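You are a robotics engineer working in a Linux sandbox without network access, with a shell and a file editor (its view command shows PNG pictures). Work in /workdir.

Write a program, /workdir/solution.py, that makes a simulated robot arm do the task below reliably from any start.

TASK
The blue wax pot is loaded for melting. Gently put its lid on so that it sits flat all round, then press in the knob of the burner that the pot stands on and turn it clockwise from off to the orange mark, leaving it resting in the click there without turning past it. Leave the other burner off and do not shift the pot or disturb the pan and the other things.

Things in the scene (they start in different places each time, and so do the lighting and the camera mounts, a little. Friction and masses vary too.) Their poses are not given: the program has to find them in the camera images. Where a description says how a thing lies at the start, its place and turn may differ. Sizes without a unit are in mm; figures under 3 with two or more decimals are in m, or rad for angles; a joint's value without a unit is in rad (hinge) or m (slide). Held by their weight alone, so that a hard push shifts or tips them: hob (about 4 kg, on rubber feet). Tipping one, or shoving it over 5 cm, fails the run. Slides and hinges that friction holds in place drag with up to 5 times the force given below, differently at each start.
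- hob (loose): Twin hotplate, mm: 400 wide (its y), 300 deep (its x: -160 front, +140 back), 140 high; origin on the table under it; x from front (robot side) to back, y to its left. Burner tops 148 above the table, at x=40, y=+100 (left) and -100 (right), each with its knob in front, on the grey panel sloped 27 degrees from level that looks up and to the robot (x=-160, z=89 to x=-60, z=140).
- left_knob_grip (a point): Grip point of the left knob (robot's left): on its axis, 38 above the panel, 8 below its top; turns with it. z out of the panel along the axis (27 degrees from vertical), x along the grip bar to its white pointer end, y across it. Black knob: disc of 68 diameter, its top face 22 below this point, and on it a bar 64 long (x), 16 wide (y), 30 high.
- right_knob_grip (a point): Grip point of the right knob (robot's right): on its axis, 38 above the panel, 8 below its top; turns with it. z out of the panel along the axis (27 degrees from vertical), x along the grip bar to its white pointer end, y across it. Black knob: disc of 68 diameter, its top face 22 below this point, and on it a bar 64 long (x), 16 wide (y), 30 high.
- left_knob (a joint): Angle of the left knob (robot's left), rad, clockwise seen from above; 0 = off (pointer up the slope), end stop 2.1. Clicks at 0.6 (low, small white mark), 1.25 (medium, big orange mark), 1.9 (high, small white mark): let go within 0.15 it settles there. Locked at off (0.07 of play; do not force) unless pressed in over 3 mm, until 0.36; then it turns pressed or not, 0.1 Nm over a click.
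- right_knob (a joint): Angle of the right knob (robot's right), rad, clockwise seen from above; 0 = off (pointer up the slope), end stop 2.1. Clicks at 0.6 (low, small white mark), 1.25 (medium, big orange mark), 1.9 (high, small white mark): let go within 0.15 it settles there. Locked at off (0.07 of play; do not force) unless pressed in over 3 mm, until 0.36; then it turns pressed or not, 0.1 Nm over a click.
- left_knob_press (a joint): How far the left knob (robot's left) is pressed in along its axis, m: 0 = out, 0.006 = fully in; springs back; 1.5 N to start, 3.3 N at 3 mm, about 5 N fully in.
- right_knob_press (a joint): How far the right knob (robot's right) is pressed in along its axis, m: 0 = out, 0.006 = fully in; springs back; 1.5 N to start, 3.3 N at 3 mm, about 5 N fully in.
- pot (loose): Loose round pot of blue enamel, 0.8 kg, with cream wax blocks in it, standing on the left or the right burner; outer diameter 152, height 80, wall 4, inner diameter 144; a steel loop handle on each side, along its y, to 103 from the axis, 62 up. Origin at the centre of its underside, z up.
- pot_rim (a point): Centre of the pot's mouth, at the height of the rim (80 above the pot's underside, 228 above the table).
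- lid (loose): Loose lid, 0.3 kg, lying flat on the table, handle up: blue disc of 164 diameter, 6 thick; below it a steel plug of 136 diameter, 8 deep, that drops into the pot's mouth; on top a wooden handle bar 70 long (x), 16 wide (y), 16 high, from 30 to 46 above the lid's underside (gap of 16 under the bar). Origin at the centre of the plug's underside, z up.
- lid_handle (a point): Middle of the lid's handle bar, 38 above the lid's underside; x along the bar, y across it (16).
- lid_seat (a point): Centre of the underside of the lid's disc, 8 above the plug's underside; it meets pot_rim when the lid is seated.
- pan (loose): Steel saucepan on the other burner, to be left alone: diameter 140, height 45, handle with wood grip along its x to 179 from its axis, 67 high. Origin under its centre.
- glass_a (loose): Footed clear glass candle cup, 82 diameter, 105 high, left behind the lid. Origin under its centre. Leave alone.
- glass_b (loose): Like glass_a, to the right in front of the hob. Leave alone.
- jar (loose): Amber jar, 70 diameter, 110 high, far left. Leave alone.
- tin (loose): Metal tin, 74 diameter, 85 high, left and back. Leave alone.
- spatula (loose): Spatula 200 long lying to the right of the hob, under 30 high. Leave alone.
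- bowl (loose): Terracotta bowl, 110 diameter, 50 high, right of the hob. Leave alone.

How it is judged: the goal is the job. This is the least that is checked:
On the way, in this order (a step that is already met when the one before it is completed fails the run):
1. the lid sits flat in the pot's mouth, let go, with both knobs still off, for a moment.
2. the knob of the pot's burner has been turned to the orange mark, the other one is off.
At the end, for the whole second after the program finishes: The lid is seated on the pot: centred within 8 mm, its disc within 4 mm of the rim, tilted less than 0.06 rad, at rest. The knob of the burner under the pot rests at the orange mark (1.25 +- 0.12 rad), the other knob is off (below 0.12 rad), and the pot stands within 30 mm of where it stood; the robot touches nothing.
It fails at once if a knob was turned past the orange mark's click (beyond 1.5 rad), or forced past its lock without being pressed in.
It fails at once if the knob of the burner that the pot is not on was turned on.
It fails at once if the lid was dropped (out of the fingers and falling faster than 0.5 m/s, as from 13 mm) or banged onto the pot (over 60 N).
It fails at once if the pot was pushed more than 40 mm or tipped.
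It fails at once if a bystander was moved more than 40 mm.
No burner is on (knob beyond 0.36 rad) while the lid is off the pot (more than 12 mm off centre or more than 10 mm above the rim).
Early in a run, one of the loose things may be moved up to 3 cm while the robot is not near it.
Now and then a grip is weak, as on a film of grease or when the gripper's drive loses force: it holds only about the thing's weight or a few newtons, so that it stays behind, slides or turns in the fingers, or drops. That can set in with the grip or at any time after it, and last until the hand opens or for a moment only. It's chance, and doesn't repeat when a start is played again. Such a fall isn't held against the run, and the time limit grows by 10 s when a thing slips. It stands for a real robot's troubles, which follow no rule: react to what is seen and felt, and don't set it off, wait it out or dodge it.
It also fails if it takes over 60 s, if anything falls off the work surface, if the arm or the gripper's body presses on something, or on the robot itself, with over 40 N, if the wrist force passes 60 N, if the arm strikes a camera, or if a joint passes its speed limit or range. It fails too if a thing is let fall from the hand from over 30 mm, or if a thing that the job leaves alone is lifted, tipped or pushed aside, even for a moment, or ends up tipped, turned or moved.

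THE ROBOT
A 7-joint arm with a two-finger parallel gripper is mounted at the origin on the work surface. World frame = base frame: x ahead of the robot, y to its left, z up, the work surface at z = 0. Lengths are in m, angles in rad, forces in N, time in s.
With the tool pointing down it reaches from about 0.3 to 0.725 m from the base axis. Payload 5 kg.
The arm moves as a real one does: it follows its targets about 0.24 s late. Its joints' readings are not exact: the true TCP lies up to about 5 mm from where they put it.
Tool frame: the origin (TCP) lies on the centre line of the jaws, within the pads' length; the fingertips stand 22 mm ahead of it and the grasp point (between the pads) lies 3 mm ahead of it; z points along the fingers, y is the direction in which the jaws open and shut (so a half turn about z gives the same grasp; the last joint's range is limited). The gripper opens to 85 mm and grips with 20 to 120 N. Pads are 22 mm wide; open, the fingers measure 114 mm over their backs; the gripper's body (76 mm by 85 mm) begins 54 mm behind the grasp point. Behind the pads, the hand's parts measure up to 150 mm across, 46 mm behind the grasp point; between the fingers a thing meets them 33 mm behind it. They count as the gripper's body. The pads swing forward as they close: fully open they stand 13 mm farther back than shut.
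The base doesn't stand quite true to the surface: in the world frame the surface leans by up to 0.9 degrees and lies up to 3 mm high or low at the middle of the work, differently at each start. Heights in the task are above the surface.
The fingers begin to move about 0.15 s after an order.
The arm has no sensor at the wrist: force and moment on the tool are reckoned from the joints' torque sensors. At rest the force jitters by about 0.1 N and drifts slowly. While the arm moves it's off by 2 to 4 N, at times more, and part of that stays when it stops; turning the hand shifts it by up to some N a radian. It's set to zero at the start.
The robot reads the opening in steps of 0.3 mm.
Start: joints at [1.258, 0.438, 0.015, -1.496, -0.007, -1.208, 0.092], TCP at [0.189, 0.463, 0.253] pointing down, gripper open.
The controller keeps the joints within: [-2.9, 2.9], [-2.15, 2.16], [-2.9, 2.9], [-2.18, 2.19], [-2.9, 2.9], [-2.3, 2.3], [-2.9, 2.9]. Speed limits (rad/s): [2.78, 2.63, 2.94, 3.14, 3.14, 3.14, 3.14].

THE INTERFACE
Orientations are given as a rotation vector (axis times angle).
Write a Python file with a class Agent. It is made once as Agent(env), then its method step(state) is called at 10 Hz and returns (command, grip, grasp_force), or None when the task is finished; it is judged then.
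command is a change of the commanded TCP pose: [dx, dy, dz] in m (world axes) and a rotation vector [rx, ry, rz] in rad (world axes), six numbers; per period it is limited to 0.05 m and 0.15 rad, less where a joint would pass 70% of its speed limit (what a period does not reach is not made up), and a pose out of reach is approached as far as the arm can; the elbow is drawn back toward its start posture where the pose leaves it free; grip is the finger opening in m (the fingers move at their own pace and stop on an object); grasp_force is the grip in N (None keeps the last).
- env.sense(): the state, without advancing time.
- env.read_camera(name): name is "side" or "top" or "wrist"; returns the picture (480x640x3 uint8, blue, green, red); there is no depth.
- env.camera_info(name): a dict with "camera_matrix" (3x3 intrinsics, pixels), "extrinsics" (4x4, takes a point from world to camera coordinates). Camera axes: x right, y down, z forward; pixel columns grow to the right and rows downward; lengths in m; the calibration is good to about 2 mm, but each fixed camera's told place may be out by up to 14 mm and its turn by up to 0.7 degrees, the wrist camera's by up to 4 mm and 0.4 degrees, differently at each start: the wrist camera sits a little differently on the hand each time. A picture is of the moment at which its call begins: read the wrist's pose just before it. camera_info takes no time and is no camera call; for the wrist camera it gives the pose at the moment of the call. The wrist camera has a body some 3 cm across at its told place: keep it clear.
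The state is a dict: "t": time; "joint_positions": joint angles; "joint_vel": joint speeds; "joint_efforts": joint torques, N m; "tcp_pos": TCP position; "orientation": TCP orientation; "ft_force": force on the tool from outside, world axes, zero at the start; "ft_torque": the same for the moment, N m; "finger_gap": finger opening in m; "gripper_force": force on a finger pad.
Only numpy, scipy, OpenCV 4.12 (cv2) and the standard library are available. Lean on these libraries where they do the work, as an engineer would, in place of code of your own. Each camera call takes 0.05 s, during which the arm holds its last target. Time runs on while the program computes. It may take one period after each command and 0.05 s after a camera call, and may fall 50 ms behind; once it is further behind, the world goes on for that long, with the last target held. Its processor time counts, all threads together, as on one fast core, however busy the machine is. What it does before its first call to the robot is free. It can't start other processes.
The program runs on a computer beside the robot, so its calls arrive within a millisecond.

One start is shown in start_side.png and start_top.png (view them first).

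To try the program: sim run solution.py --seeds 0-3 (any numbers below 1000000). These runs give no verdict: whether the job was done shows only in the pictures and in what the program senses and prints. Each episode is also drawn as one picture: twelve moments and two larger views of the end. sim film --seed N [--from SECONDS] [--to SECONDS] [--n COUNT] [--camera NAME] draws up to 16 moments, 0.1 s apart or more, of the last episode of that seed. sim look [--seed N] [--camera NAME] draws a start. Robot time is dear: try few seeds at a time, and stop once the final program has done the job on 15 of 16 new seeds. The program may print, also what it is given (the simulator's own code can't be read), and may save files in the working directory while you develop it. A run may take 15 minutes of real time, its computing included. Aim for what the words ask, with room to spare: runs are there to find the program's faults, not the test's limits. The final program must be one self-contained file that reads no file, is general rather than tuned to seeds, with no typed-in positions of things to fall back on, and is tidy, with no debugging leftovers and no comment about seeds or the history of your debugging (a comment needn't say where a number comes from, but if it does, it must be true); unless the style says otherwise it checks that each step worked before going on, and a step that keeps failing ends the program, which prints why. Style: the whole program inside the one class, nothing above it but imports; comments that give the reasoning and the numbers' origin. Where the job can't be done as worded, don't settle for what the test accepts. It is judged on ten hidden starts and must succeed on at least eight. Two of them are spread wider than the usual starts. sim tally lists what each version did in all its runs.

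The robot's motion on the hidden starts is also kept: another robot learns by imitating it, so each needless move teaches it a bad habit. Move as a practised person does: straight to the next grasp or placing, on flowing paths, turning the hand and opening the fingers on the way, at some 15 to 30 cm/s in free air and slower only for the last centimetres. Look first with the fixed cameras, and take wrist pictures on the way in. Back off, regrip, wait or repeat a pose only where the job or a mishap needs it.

```bash
cd /workdir; ls -la; sim --help; nproc; python3 -V
```

View /workdir/start_side.png

View /workdir/start_top.png

```text
total 948
drwxr-xr-x  3 agent agent   4096 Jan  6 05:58 .
drwxr-xr-x 23 root  root    4096 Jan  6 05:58 ..
drwxr-xr-x  2 agent agent   4096 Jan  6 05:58 pics
-rw-r--r--  1 agent agent 502593 Jan  1  1970 start_side.png
-rw-r--r--  1 agent agent 452117 Jan  1  1970 start_top.png
usage: sim [-h] {run,look,film,tally} ...

positional arguments:
  {run,look,film,tally}

options:
  -h, --help            show this help message and exit
4
Python 3.13.15
```

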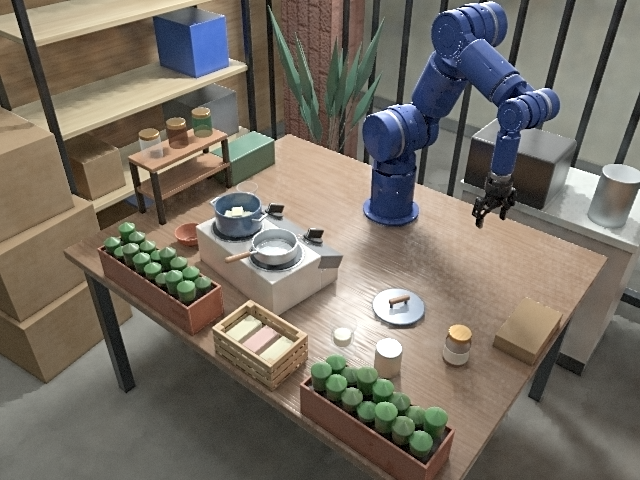

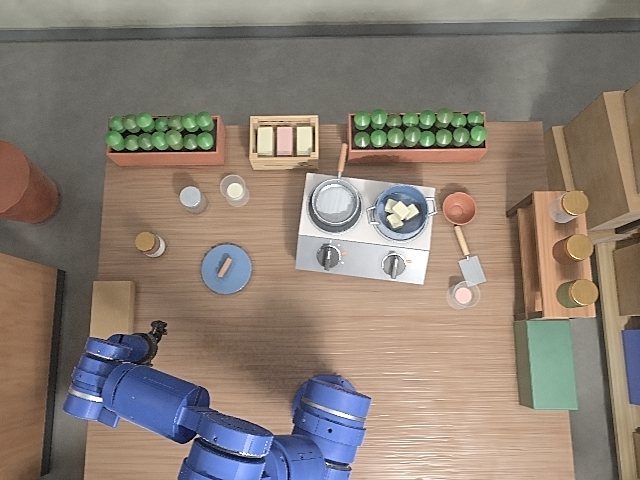

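```bash
cd /workdir; for c in run look film tally; do sim $c --help; done; ls pics; sim tally
```

```text
usage: sim run [-h] [--seeds SEEDS] [--film] program

positional arguments:
  program

options:
  -h, --help     show this help message and exit
  --seeds SEEDS
  --film
usage: sim look [-h] [--seed SEED] [--camera CAMERA]

options:
  -h, --help       show this help message and exit
  --seed SEED
  --camera CAMERA
usage: sim film [-h] [--seed SEED] [--from START] [--to STOP] [--n N]
                [--camera CAMERA]

options:
  -h, --help       show this help message and exit
  --seed SEED
  --from START
  --to STOP
  --n N
  --camera CAMERA
usage: sim tally [-h] [program]

positional arguments:
  program

options:
  -h, --help  show this help message and exit
no runs yet
```

```bash
cd /workdir; mkdir -p d; cat > probe.py <<'E'
import numpy as np, cv2, pickle, time, os
class Agent:
    def __init__(s, env):
        s.env=env
    def step(s, st):
        e=s.env
        out={'st':st}
        for n in ('top','side','wrist'):
            out[n]=(e.read_camera(n), e.camera_info(n))
        k=len([f for f in os.listdir('/workdir/d') if f.startswith('p')])
        pickle.dump(out,open('/workdir/d/p%d_%d.pkl'%(k,os.getpid()),'wb'))
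        np.set_printoptions(precision=4,suppress=True)
        print(st)
        for n in ('top','side','wrist'): print(n,out[n][1])
        return None
E
sim run probe.py --seeds 0; ls d pics
```

```text
seed 0: ran (1.45 s)
  peaks (forces smoothed over 0.04 s; joint_speed as a share of its limit): {'wrist_N': 0.02, 'joint_speed': 0.0}
  printed:
    {'t': 0.0, 'joint_positions': array([ 1.2583,  0.4381,  0.0151, -1.4968, -0.0067, -1.208 ,  0.0917]), 'joint_vel': array([-0.0024, -0.001 , -0.0018, -0.0005,  0.0011,  0.004 ,  0.0004]), 'joint_efforts': array([ -0.0621, -71.6585,  -3.5732,  18.8992,  -1.1192,  -0.0038,
             0.0292]), 'tcp_pos': array([0.1889, 0.4626, 0.2528]), 'orientation': array([ 2.6071,  1.7515, -0.0017]), 'ft_force': array([0., 0., 0.]), 'ft_torque': array([-0.0016, -0.0011, -0.0025]), 'gripper_force': 0.0, 'finger_gap': 0.08534599999999999}
    top {'camera_matrix': array([[528.8475,   0.    , 313.8225],
           [  0.    , 528.8475, 244.4893],
           [  0.    ,   0.    ,   1.    ]]), 'extrinsics': array([[-0.013 , -0.9999, -0.0083,  0.021 ],
           [-0.9831,  0.0143, -0.1827,  0.5265],
           [ 0.1828,  0.0057, -0.9831,  1.6242],
           [ 0.    ,  0.    ,  0.    ,  1.    ]])}
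    side {'camera_matrix': array([[575.5751,   0.    , 318.3611],
           [  0.    , 575.5751, 243.623 ],
           [  0.    ,   0.    ,   1.    ]]), 'extrinsics': array([[-0.6471,  0.7618,  0.0296,  0.308 ],
           [ 0.4327,  0.399 , -0.8084, -0.099 ],
           [-0.6277, -0.5103, -0.5879,  2.2193],
           [ 0.    ,  0.    ,  0.    ,  1.    ]])}
    wrist {'camera_matrix': array([[387.0456,   0.    , 315.9908],
           [  0.    , 387.0456, 245.8673],
           [  0.    ,   0.    ,   1.    ]]), 'extrinsics': array([[ 0.9255, -0.3788,  0.0001, -0.016 ],
           [-0.3623, -0.8852,  0.2919,  0.4398],
           [-0.1104, -0.2702, -0.9565,  0.525 ],
           [ 0.    ,  0.    ,  0.    ,  1.    ]])}
1 run
d:
p0_884.pkl

pics:
```

```bash
cd /workdir; sim run probe.py --seeds 1-11 | grep -E "^seed"; ls -la d pics; sim look --seed 3; sim look --seed 3 --camera wrist;  ls pics; sim tally
```

```text
seed 1: ran (1.45 s)
seed 2: ran (1.45 s)
seed 3: ran (1.45 s)
seed 4: ran (1.45 s)
seed 5: ran (1.45 s)
seed 6: ran (1.45 s)
seed 7: ran (1.45 s)
seed 8: ran (1.45 s)
seed 9: ran (1.45 s)
seed 10: ran (1.45 s)
seed 11: ran (1.45 s)
d:
total 32456
drwxr-xr-x 2 agent agent    4096 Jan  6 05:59 .
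drwxr-xr-x 4 agent agent    4096 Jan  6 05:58 ..
-rw-r--r-- 1 agent agent 2766606 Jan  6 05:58 p0_884.pkl
-rw-r--r-- 1 agent agent 2766606 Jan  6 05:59 p10_1996.pkl
-rw-r--r-- 1 agent agent 2766606 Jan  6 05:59 p11_2002.pkl
-rw-r--r-- 1 agent agent 2766606 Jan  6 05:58 p1_1025.pkl
-rw-r--r-- 1 agent agent 2766606 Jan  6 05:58 p2_1029.pkl
-rw-r--r-- 1 agent agent 2766606 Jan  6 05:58 p3_1030.pkl
-rw-r--r-- 1 agent agent 2766606 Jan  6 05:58 p4_1032.pkl
-rw-r--r-- 1 agent agent 2766606 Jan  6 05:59 p5_1512.pkl
-rw-r--r-- 1 agent agent 2766606 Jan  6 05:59 p6_1515.pkl
-rw-r--r-- 1 agent agent 2766606 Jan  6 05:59 p7_1518.pkl
-rw-r--r-- 1 agent agent 2766606 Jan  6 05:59 p8_1521.pkl
-rw-r--r-- 1 agent agent 2766606 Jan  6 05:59 p9_1999.pkl

pics:
total 8
drwxr-xr-x 2 agent agent 4096 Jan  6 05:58 .
drwxr-xr-x 4 agent agent 4096 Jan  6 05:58 ..
picture: /workdir/pics/look_1.png
picture: /workdir/pics/look_2.png
look_1.png
look_2.png
version 1, probe.py: 12 runs, on seeds 0-11; peak wrist force 0 N, highest fall 0 mm, largest shift of a thing to be left alone 0 mm
The program as it stands hasn't run.
```

```bash
cd /workdir; cat > mont.py <<'E'
import pickle,glob,cv2,numpy as np
fs=sorted(glob.glob('d/p*.pkl'),key=lambda f:int(f[3:].split('_')[0]))
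D=[pickle.load(open(f,'rb')) for f in fs]
def grid(ims,c): return np.vstack([np.hstack(ims[i:i+c]) for i in range(0,len(ims),c)])
cv2.imwrite('pics/top.png',grid([cv2.resize(d['top'][0][100:340,130:530],None,fx=1.6,fy=1.6,interpolation=cv2.INTER_CUBIC) for d in D],3))
cv2.imwrite('pics/side.png',grid([cv2.resize(d['side'][0][150:390,130:530],None,fx=1.6,fy=1.6,interpolation=cv2.INTER_CUBIC) for d in D],3))
cv2.imwrite('pics/wrist.png',grid([d['wrist'][0] for d in D[:6]],3))
from scipy.spatial.transform import Rotation as R
np.set_printoptions(precision=4,suppress=True)
for d in D:
    T=np.eye(4);T[:3,:3]=R.from_rotvec(d['st']['orientation']).as_matrix();T[:3,3]=d['st']['tcp_pos']
    C=np.linalg.inv(T)@np.linalg.inv(d['wrist'][1]['extrinsics'])
    print(d['st']['tcp_pos'],C[:3,3],R.from_matrix(C[:3,:3]).as_rotvec(),np.linalg.inv(d['top'][1]['extrinsics'])[:3,3],np.linalg.inv(d['side'][1]['extrinsics'])[:3,3],d['top'][1]['camera_matrix'][0],d['wrist'][1]['camera_matrix'][0])
print(T,C)
E
python3 mont.py
```

View /workdir/pics/top.png

View /workdir/pics/side.png

View /workdir/pics/wrist.png

```text
[0.1889 0.4626 0.2528] [ 0.074   0.0164 -0.1211] [-0.2315 -0.2315  1.5592] [0.2209 0.0041 1.6932] [1.6353 0.9373 1.2155] [528.8475   0.     313.8225] [387.0456   0.     315.9908]
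[0.1889 0.4626 0.2528] [ 0.074   0.0164 -0.1211] [-0.2315 -0.2315  1.5592] [0.2142 0.0332 1.7088] [1.6498 0.9619 1.2057] [528.8475   0.     313.8225] [387.0456   0.     315.9908]
[0.1889 0.4626 0.2528] [ 0.074   0.0164 -0.1211] [-0.2315 -0.2315  1.5592] [0.2069 0.0271 1.7183] [1.6299 0.9568 1.2561] [528.8475   0.     313.8225] [387.0456   0.     315.9908]
[0.1889 0.4626 0.2528] [ 0.074   0.0164 -0.1211] [-0.2315 -0.2315  1.5592] [0.198  0.0213 1.7121] [1.5962 0.9737 1.2282] [528.8475   0.     313.8225] [387.0456   0.     315.9908]
[0.1889 0.4626 0.2528] [ 0.074   0.0164 -0.1211] [-0.2315 -0.2315  1.5592] [0.2108 0.0221 1.7108] [1.6609 0.9343 1.226 ] [528.8475   0.     313.8225] [387.0456   0.     315.9908]
[0.1889 0.4626 0.2528] [ 0.0741  0.0164 -0.1211] [-0.2315 -0.2315  1.5592] [0.2076 0.0192 1.6944] [1.6137 0.9409 1.2414] [528.8475   0.     313.8225] [387.0456   0.     315.9908]
[0.1889 0.4626 0.2528] [ 0.074   0.0163 -0.1211] [-0.2315 -0.2315  1.5592] [0.249  0.0126 1.7084] [1.6449 0.9523 1.2176] [528.8475   0.     313.8225] [387.0456   0.     315.9908]
[0.1889 0.4626 0.2528] [ 0.074   0.0164 -0.1211] [-0.2315 -0.2314  1.5592] [ 0.1759 -0.0024  1.6903] [1.6058 0.9325 1.2511] [528.8475   0.     313.8225] [387.0456   0.     315.9908]
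[0.1889 0.4626 0.2528] [ 0.074   0.0164 -0.1211] [-0.2315 -0.2315  1.5591] [0.2379 0.036  1.709 ] [1.6538 0.9462 1.2422] [528.8475   0.     313.8225] [387.0456   0.     315.9908]
[0.1889 0.4626 0.2528] [ 0.074   0.0164 -0.1211] [-0.2315 -0.2315  1.5592] [0.2521 0.005  1.7212] [1.6641 0.9661 1.2448] [528.8475   0.     313.8225] [387.0456   0.     315.9908]
[0.1889 0.4626 0.2528] [ 0.074   0.0164 -0.1211] [-0.2315 -0.2315  1.5592] [0.2299 0.0422 1.7159] [1.6588 0.9731 1.208 ] [528.8475   0.     313.8225] [387.0456   0.     315.9908]
[0.1889 0.4626 0.2528] [ 0.074   0.0164 -0.1211] [-0.2315 -0.2315  1.5592] [0.1898 0.0294 1.7147] [1.6372 0.9508 1.2561] [528.8475   0.     313.8225] [387.0456   0.     315.9908]
[[ 0.378   0.9258 -0.0005  0.1889]
 [ 0.9258 -0.3781 -0.0012  0.4626]
 [-0.0013 -0.     -1.      0.2528]
 [ 0.      0.      0.      1.    ]] [[-0.0008 -0.9568 -0.2906  0.074 ]
 [ 1.     -0.0008 -0.0001  0.0164]
 [-0.0001 -0.2906  0.9568 -0.1211]
 [ 0.      0.      0.      1.    ]]
```

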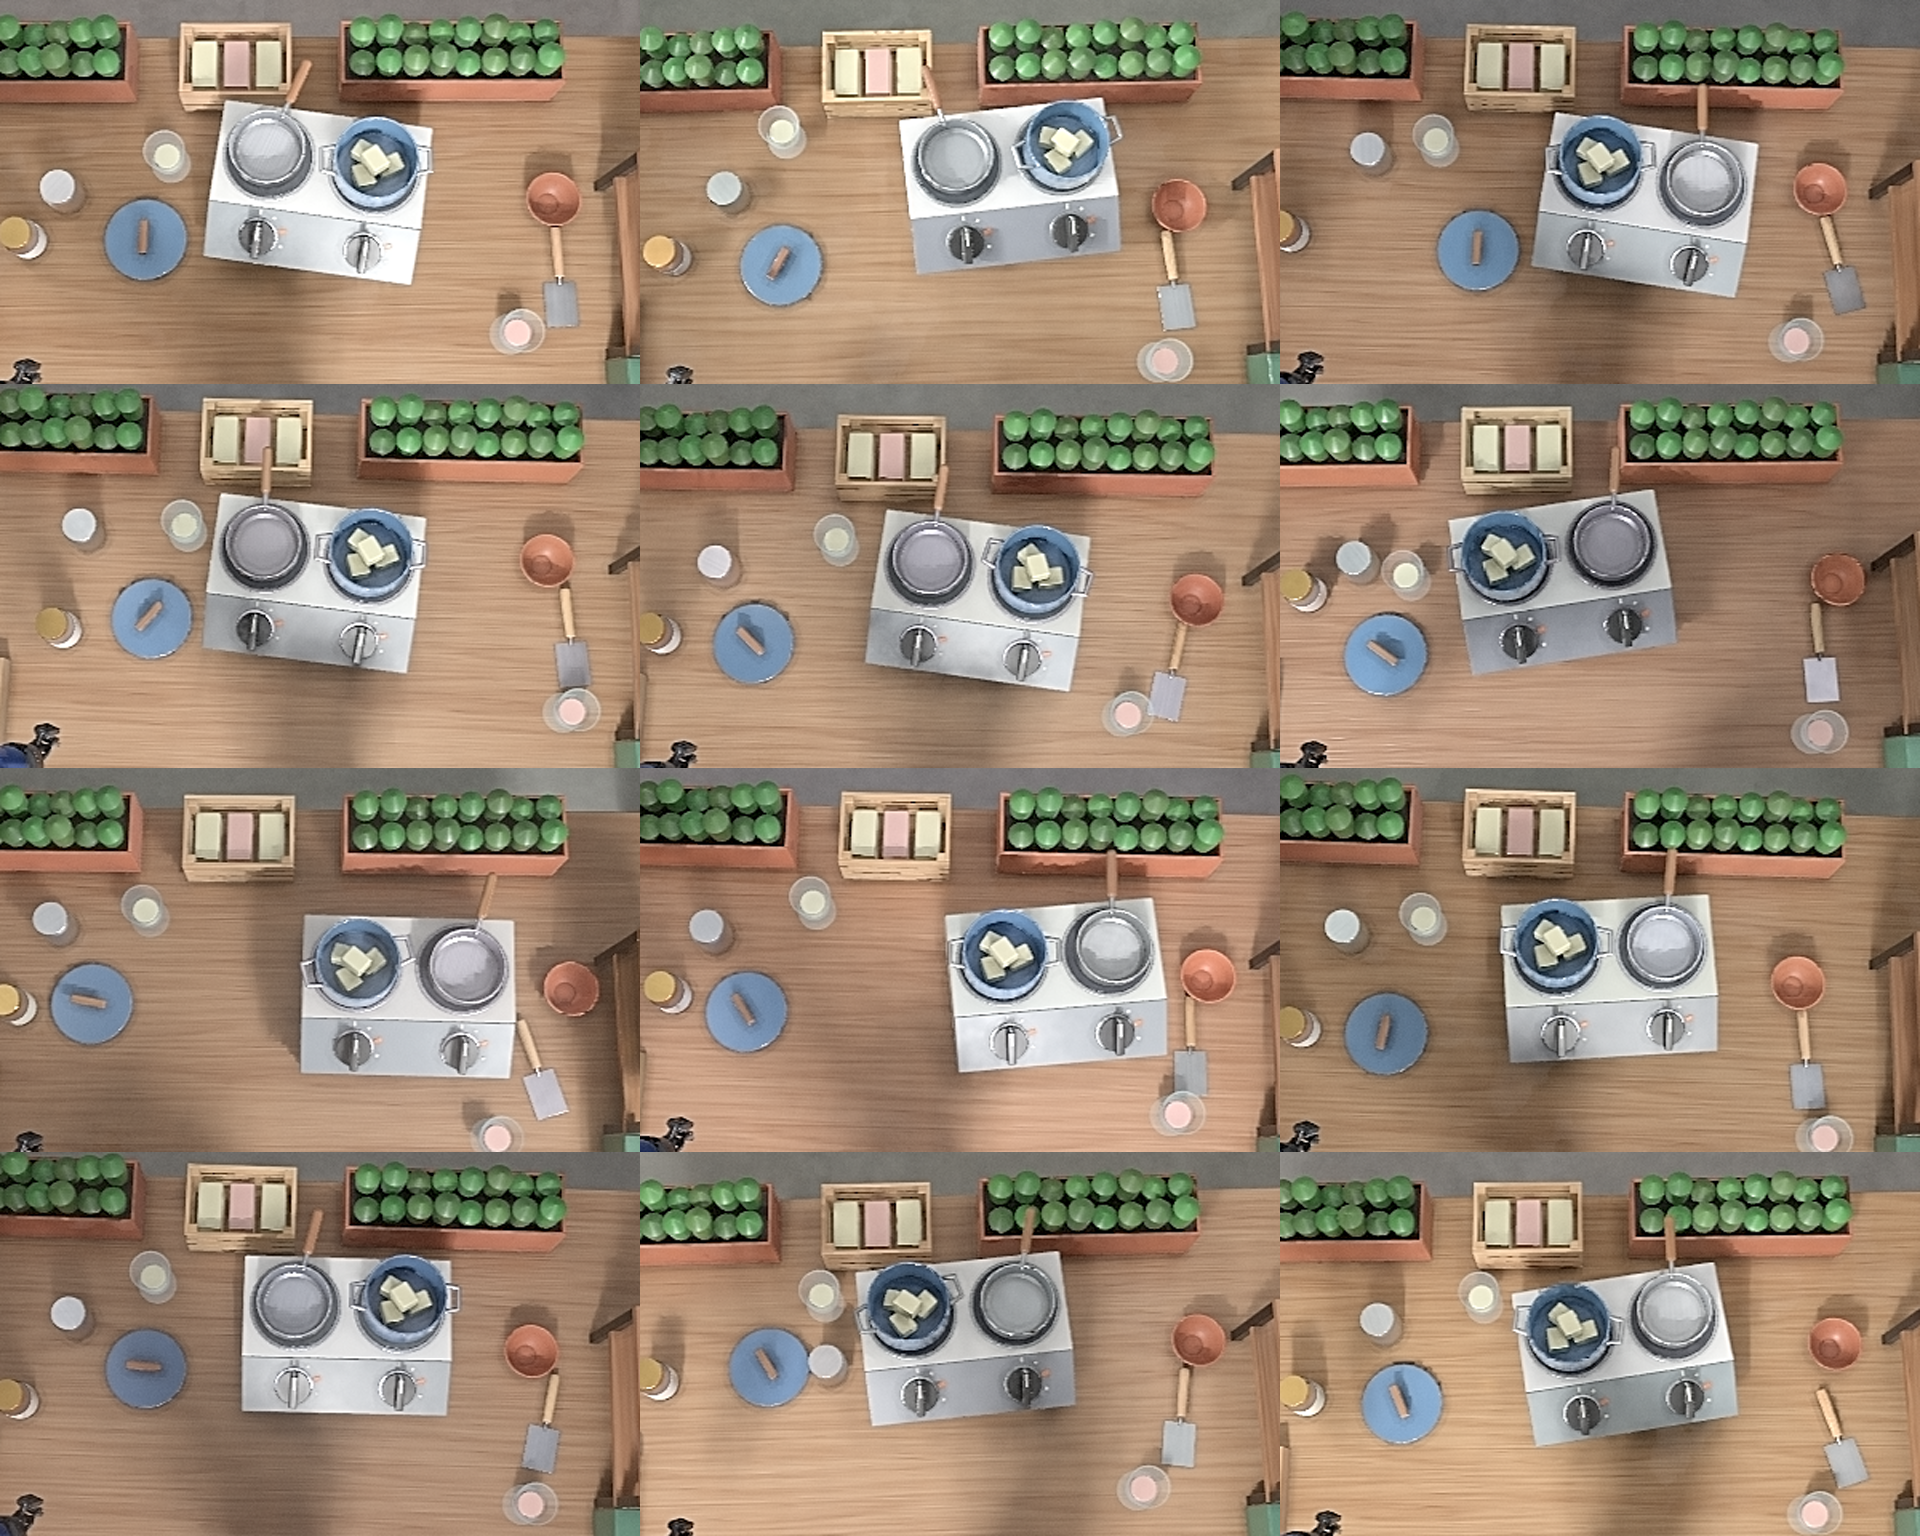

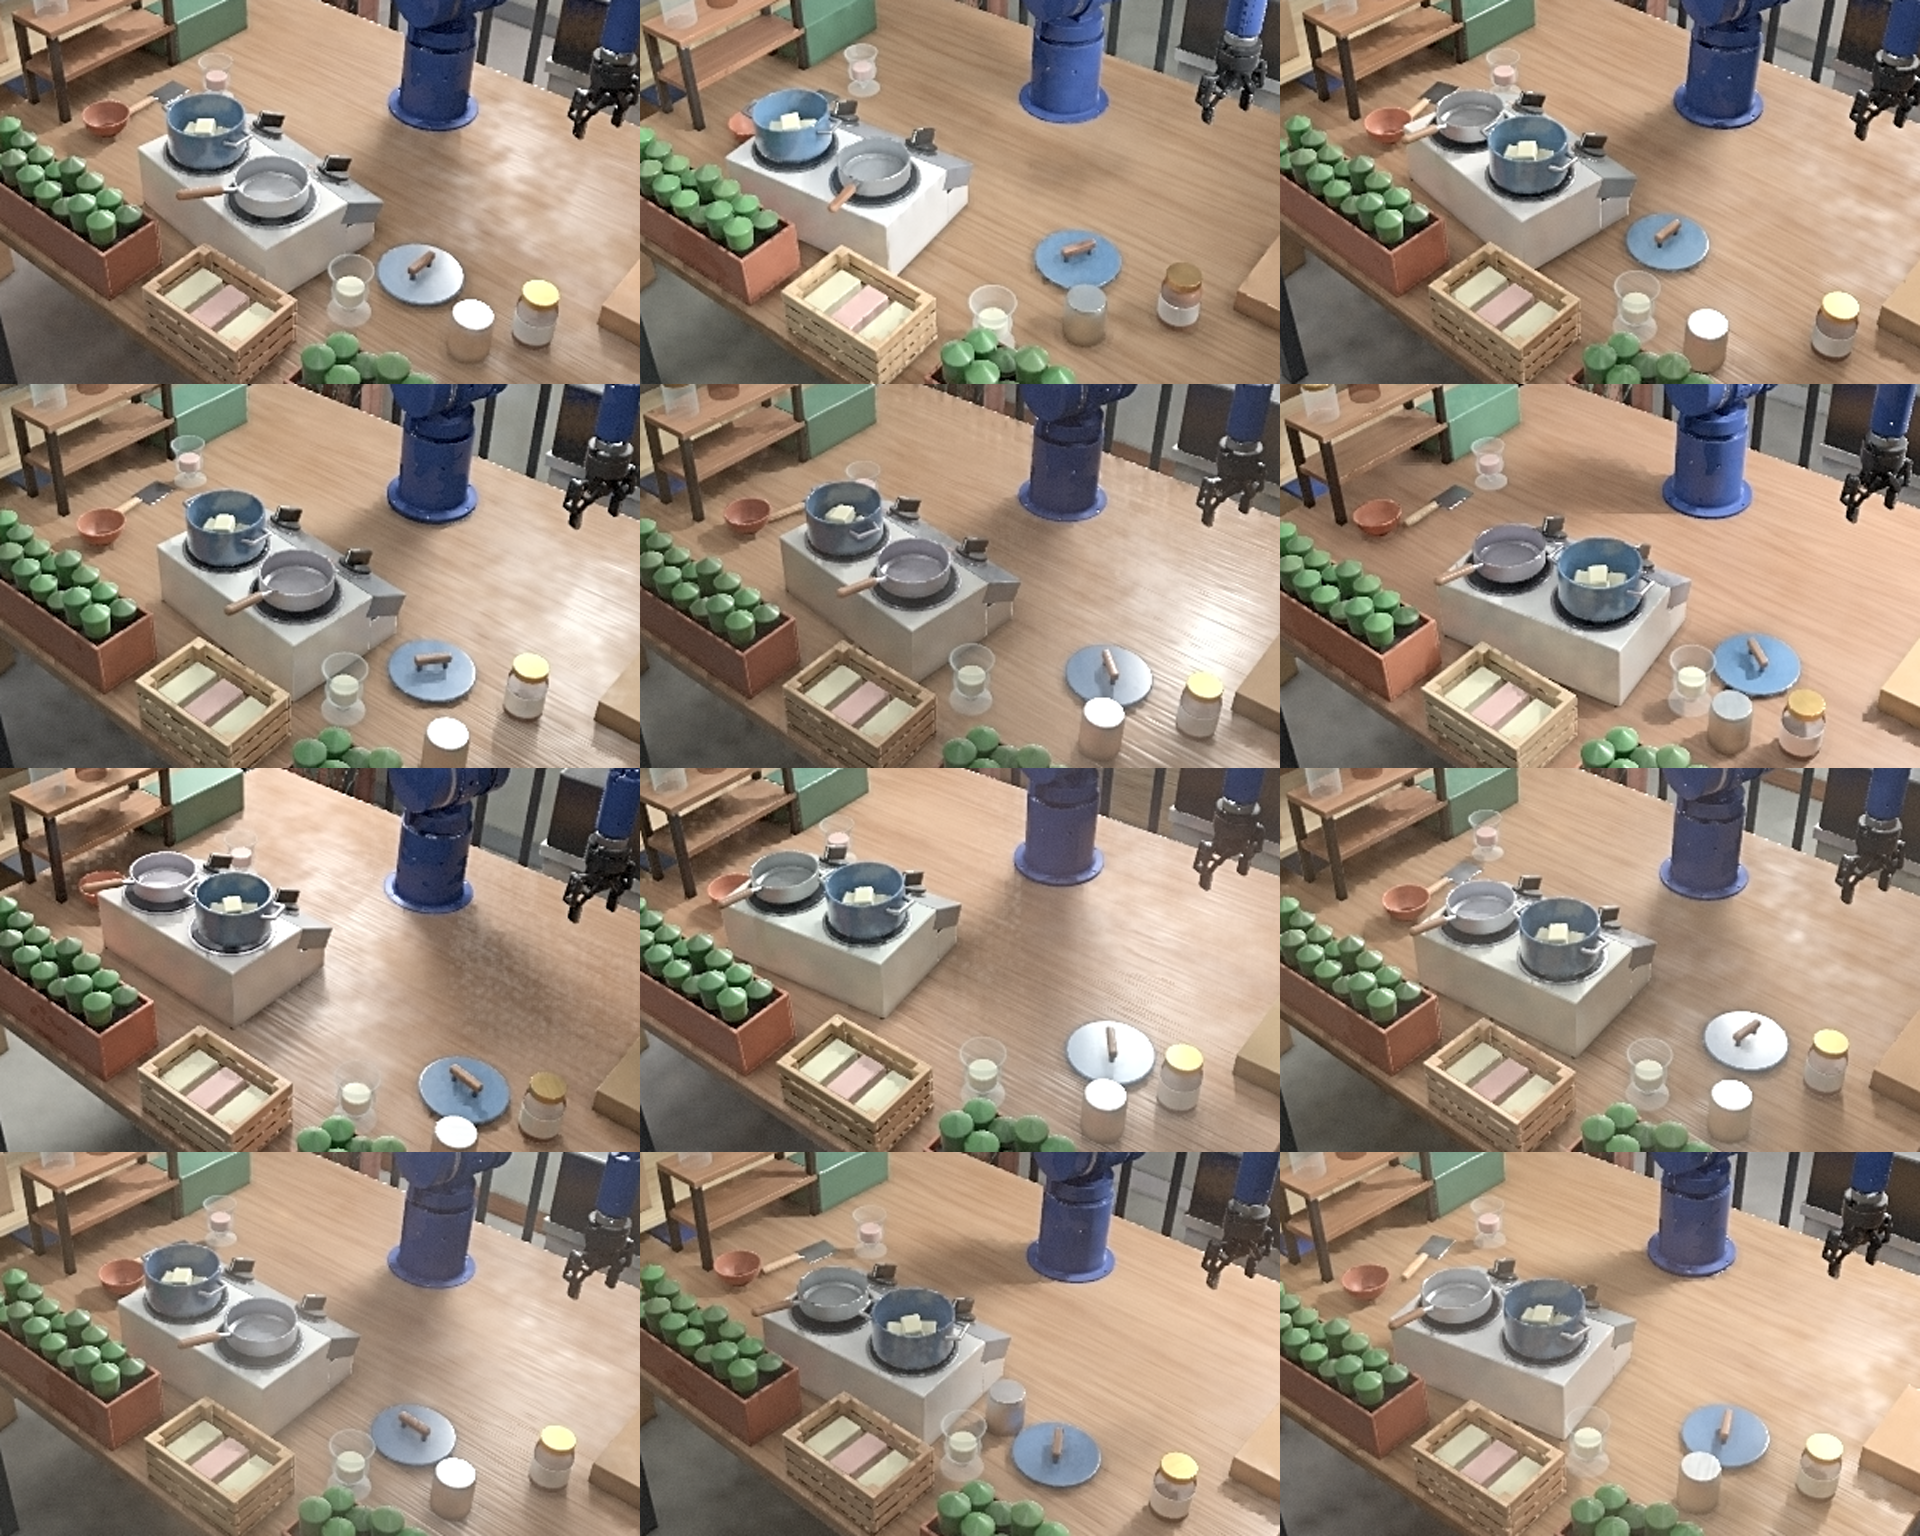

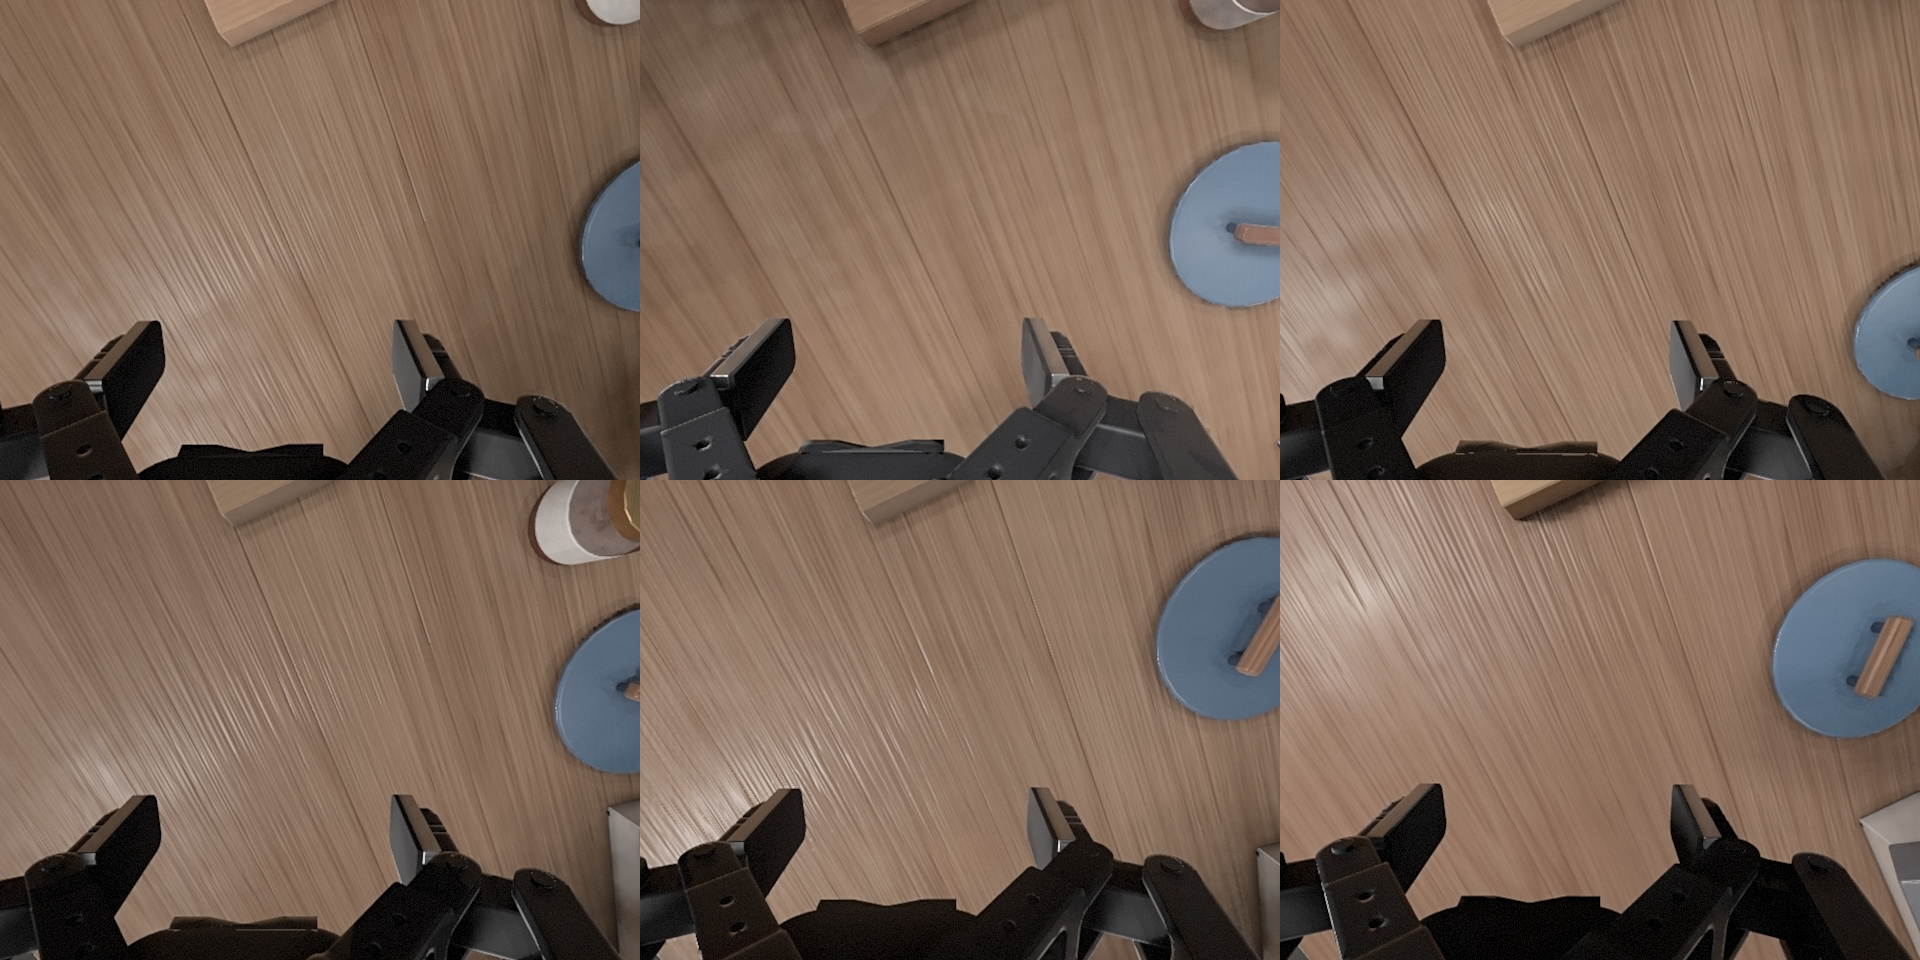

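```bash
cd /workdir; cat > a1.py <<'E'
import pickle,glob,cv2,numpy as np
from scipy.spatial.transform import Rotation as R
fs=sorted(glob.glob('d/p*.pkl'),key=lambda f:int(f[3:].split('_')[0]))
D=[pickle.load(open(f,'rb')) for f in fs]
def grid(ims,c): return np.vstack([np.hstack(ims[i:i+c]) for i in range(0,len(ims),c)])
def proj(ci,P):
    E=ci['extrinsics'];q=(P@E[:3,:3].T+E[:3,3])@ci['camera_matrix'].T;return q[:,:2]/q[:,2:]
ims=[]
for d in D:
    im=d['top'][0].astype(np.float32)+8
    b=(im[...,0]-im[...,2])/(im[...,0]+im[...,2]); g=(im[...,1]-im[...,2])/(im[...,1]+im[...,2])
    ims.append(np.clip(128+b*400,0,255).astype(np.uint8)[80:400,80:560])
cv2.imwrite('pics/a.png',grid(ims,4))
ims=[]
for d in D:
    im,ci=d['wrist'];Rm=R.from_rotvec(d['st']['orientation']).as_matrix()
    for sy in (-1,1):
        P=np.array([[x,sy*y,z] for x in(-.011,.011) for y in (.04267,.05) for z in (.009,-.028)])
        uv=proj(ci,P@Rm.T+d['st']['tcp_pos'])
        x0=90 if sy<0 else 360
        c=cv2.resize((255*(im[290:410,x0:x0+100]/255)**.6).astype(np.uint8),None,fx=3,fy=3,interpolation=cv2.INTER_CUBIC)
        for u in uv: cv2.circle(c,(int((u[0]-x0+.5)*3),int((u[1]-290+.5)*3)),2,(0,0,255),-1)
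        ims.append(c)
cv2.imwrite('pics/b.png',grid(ims,6))
E
python3 a1.py
```

View /workdir/pics/a.png

View /workdir/pics/b.png

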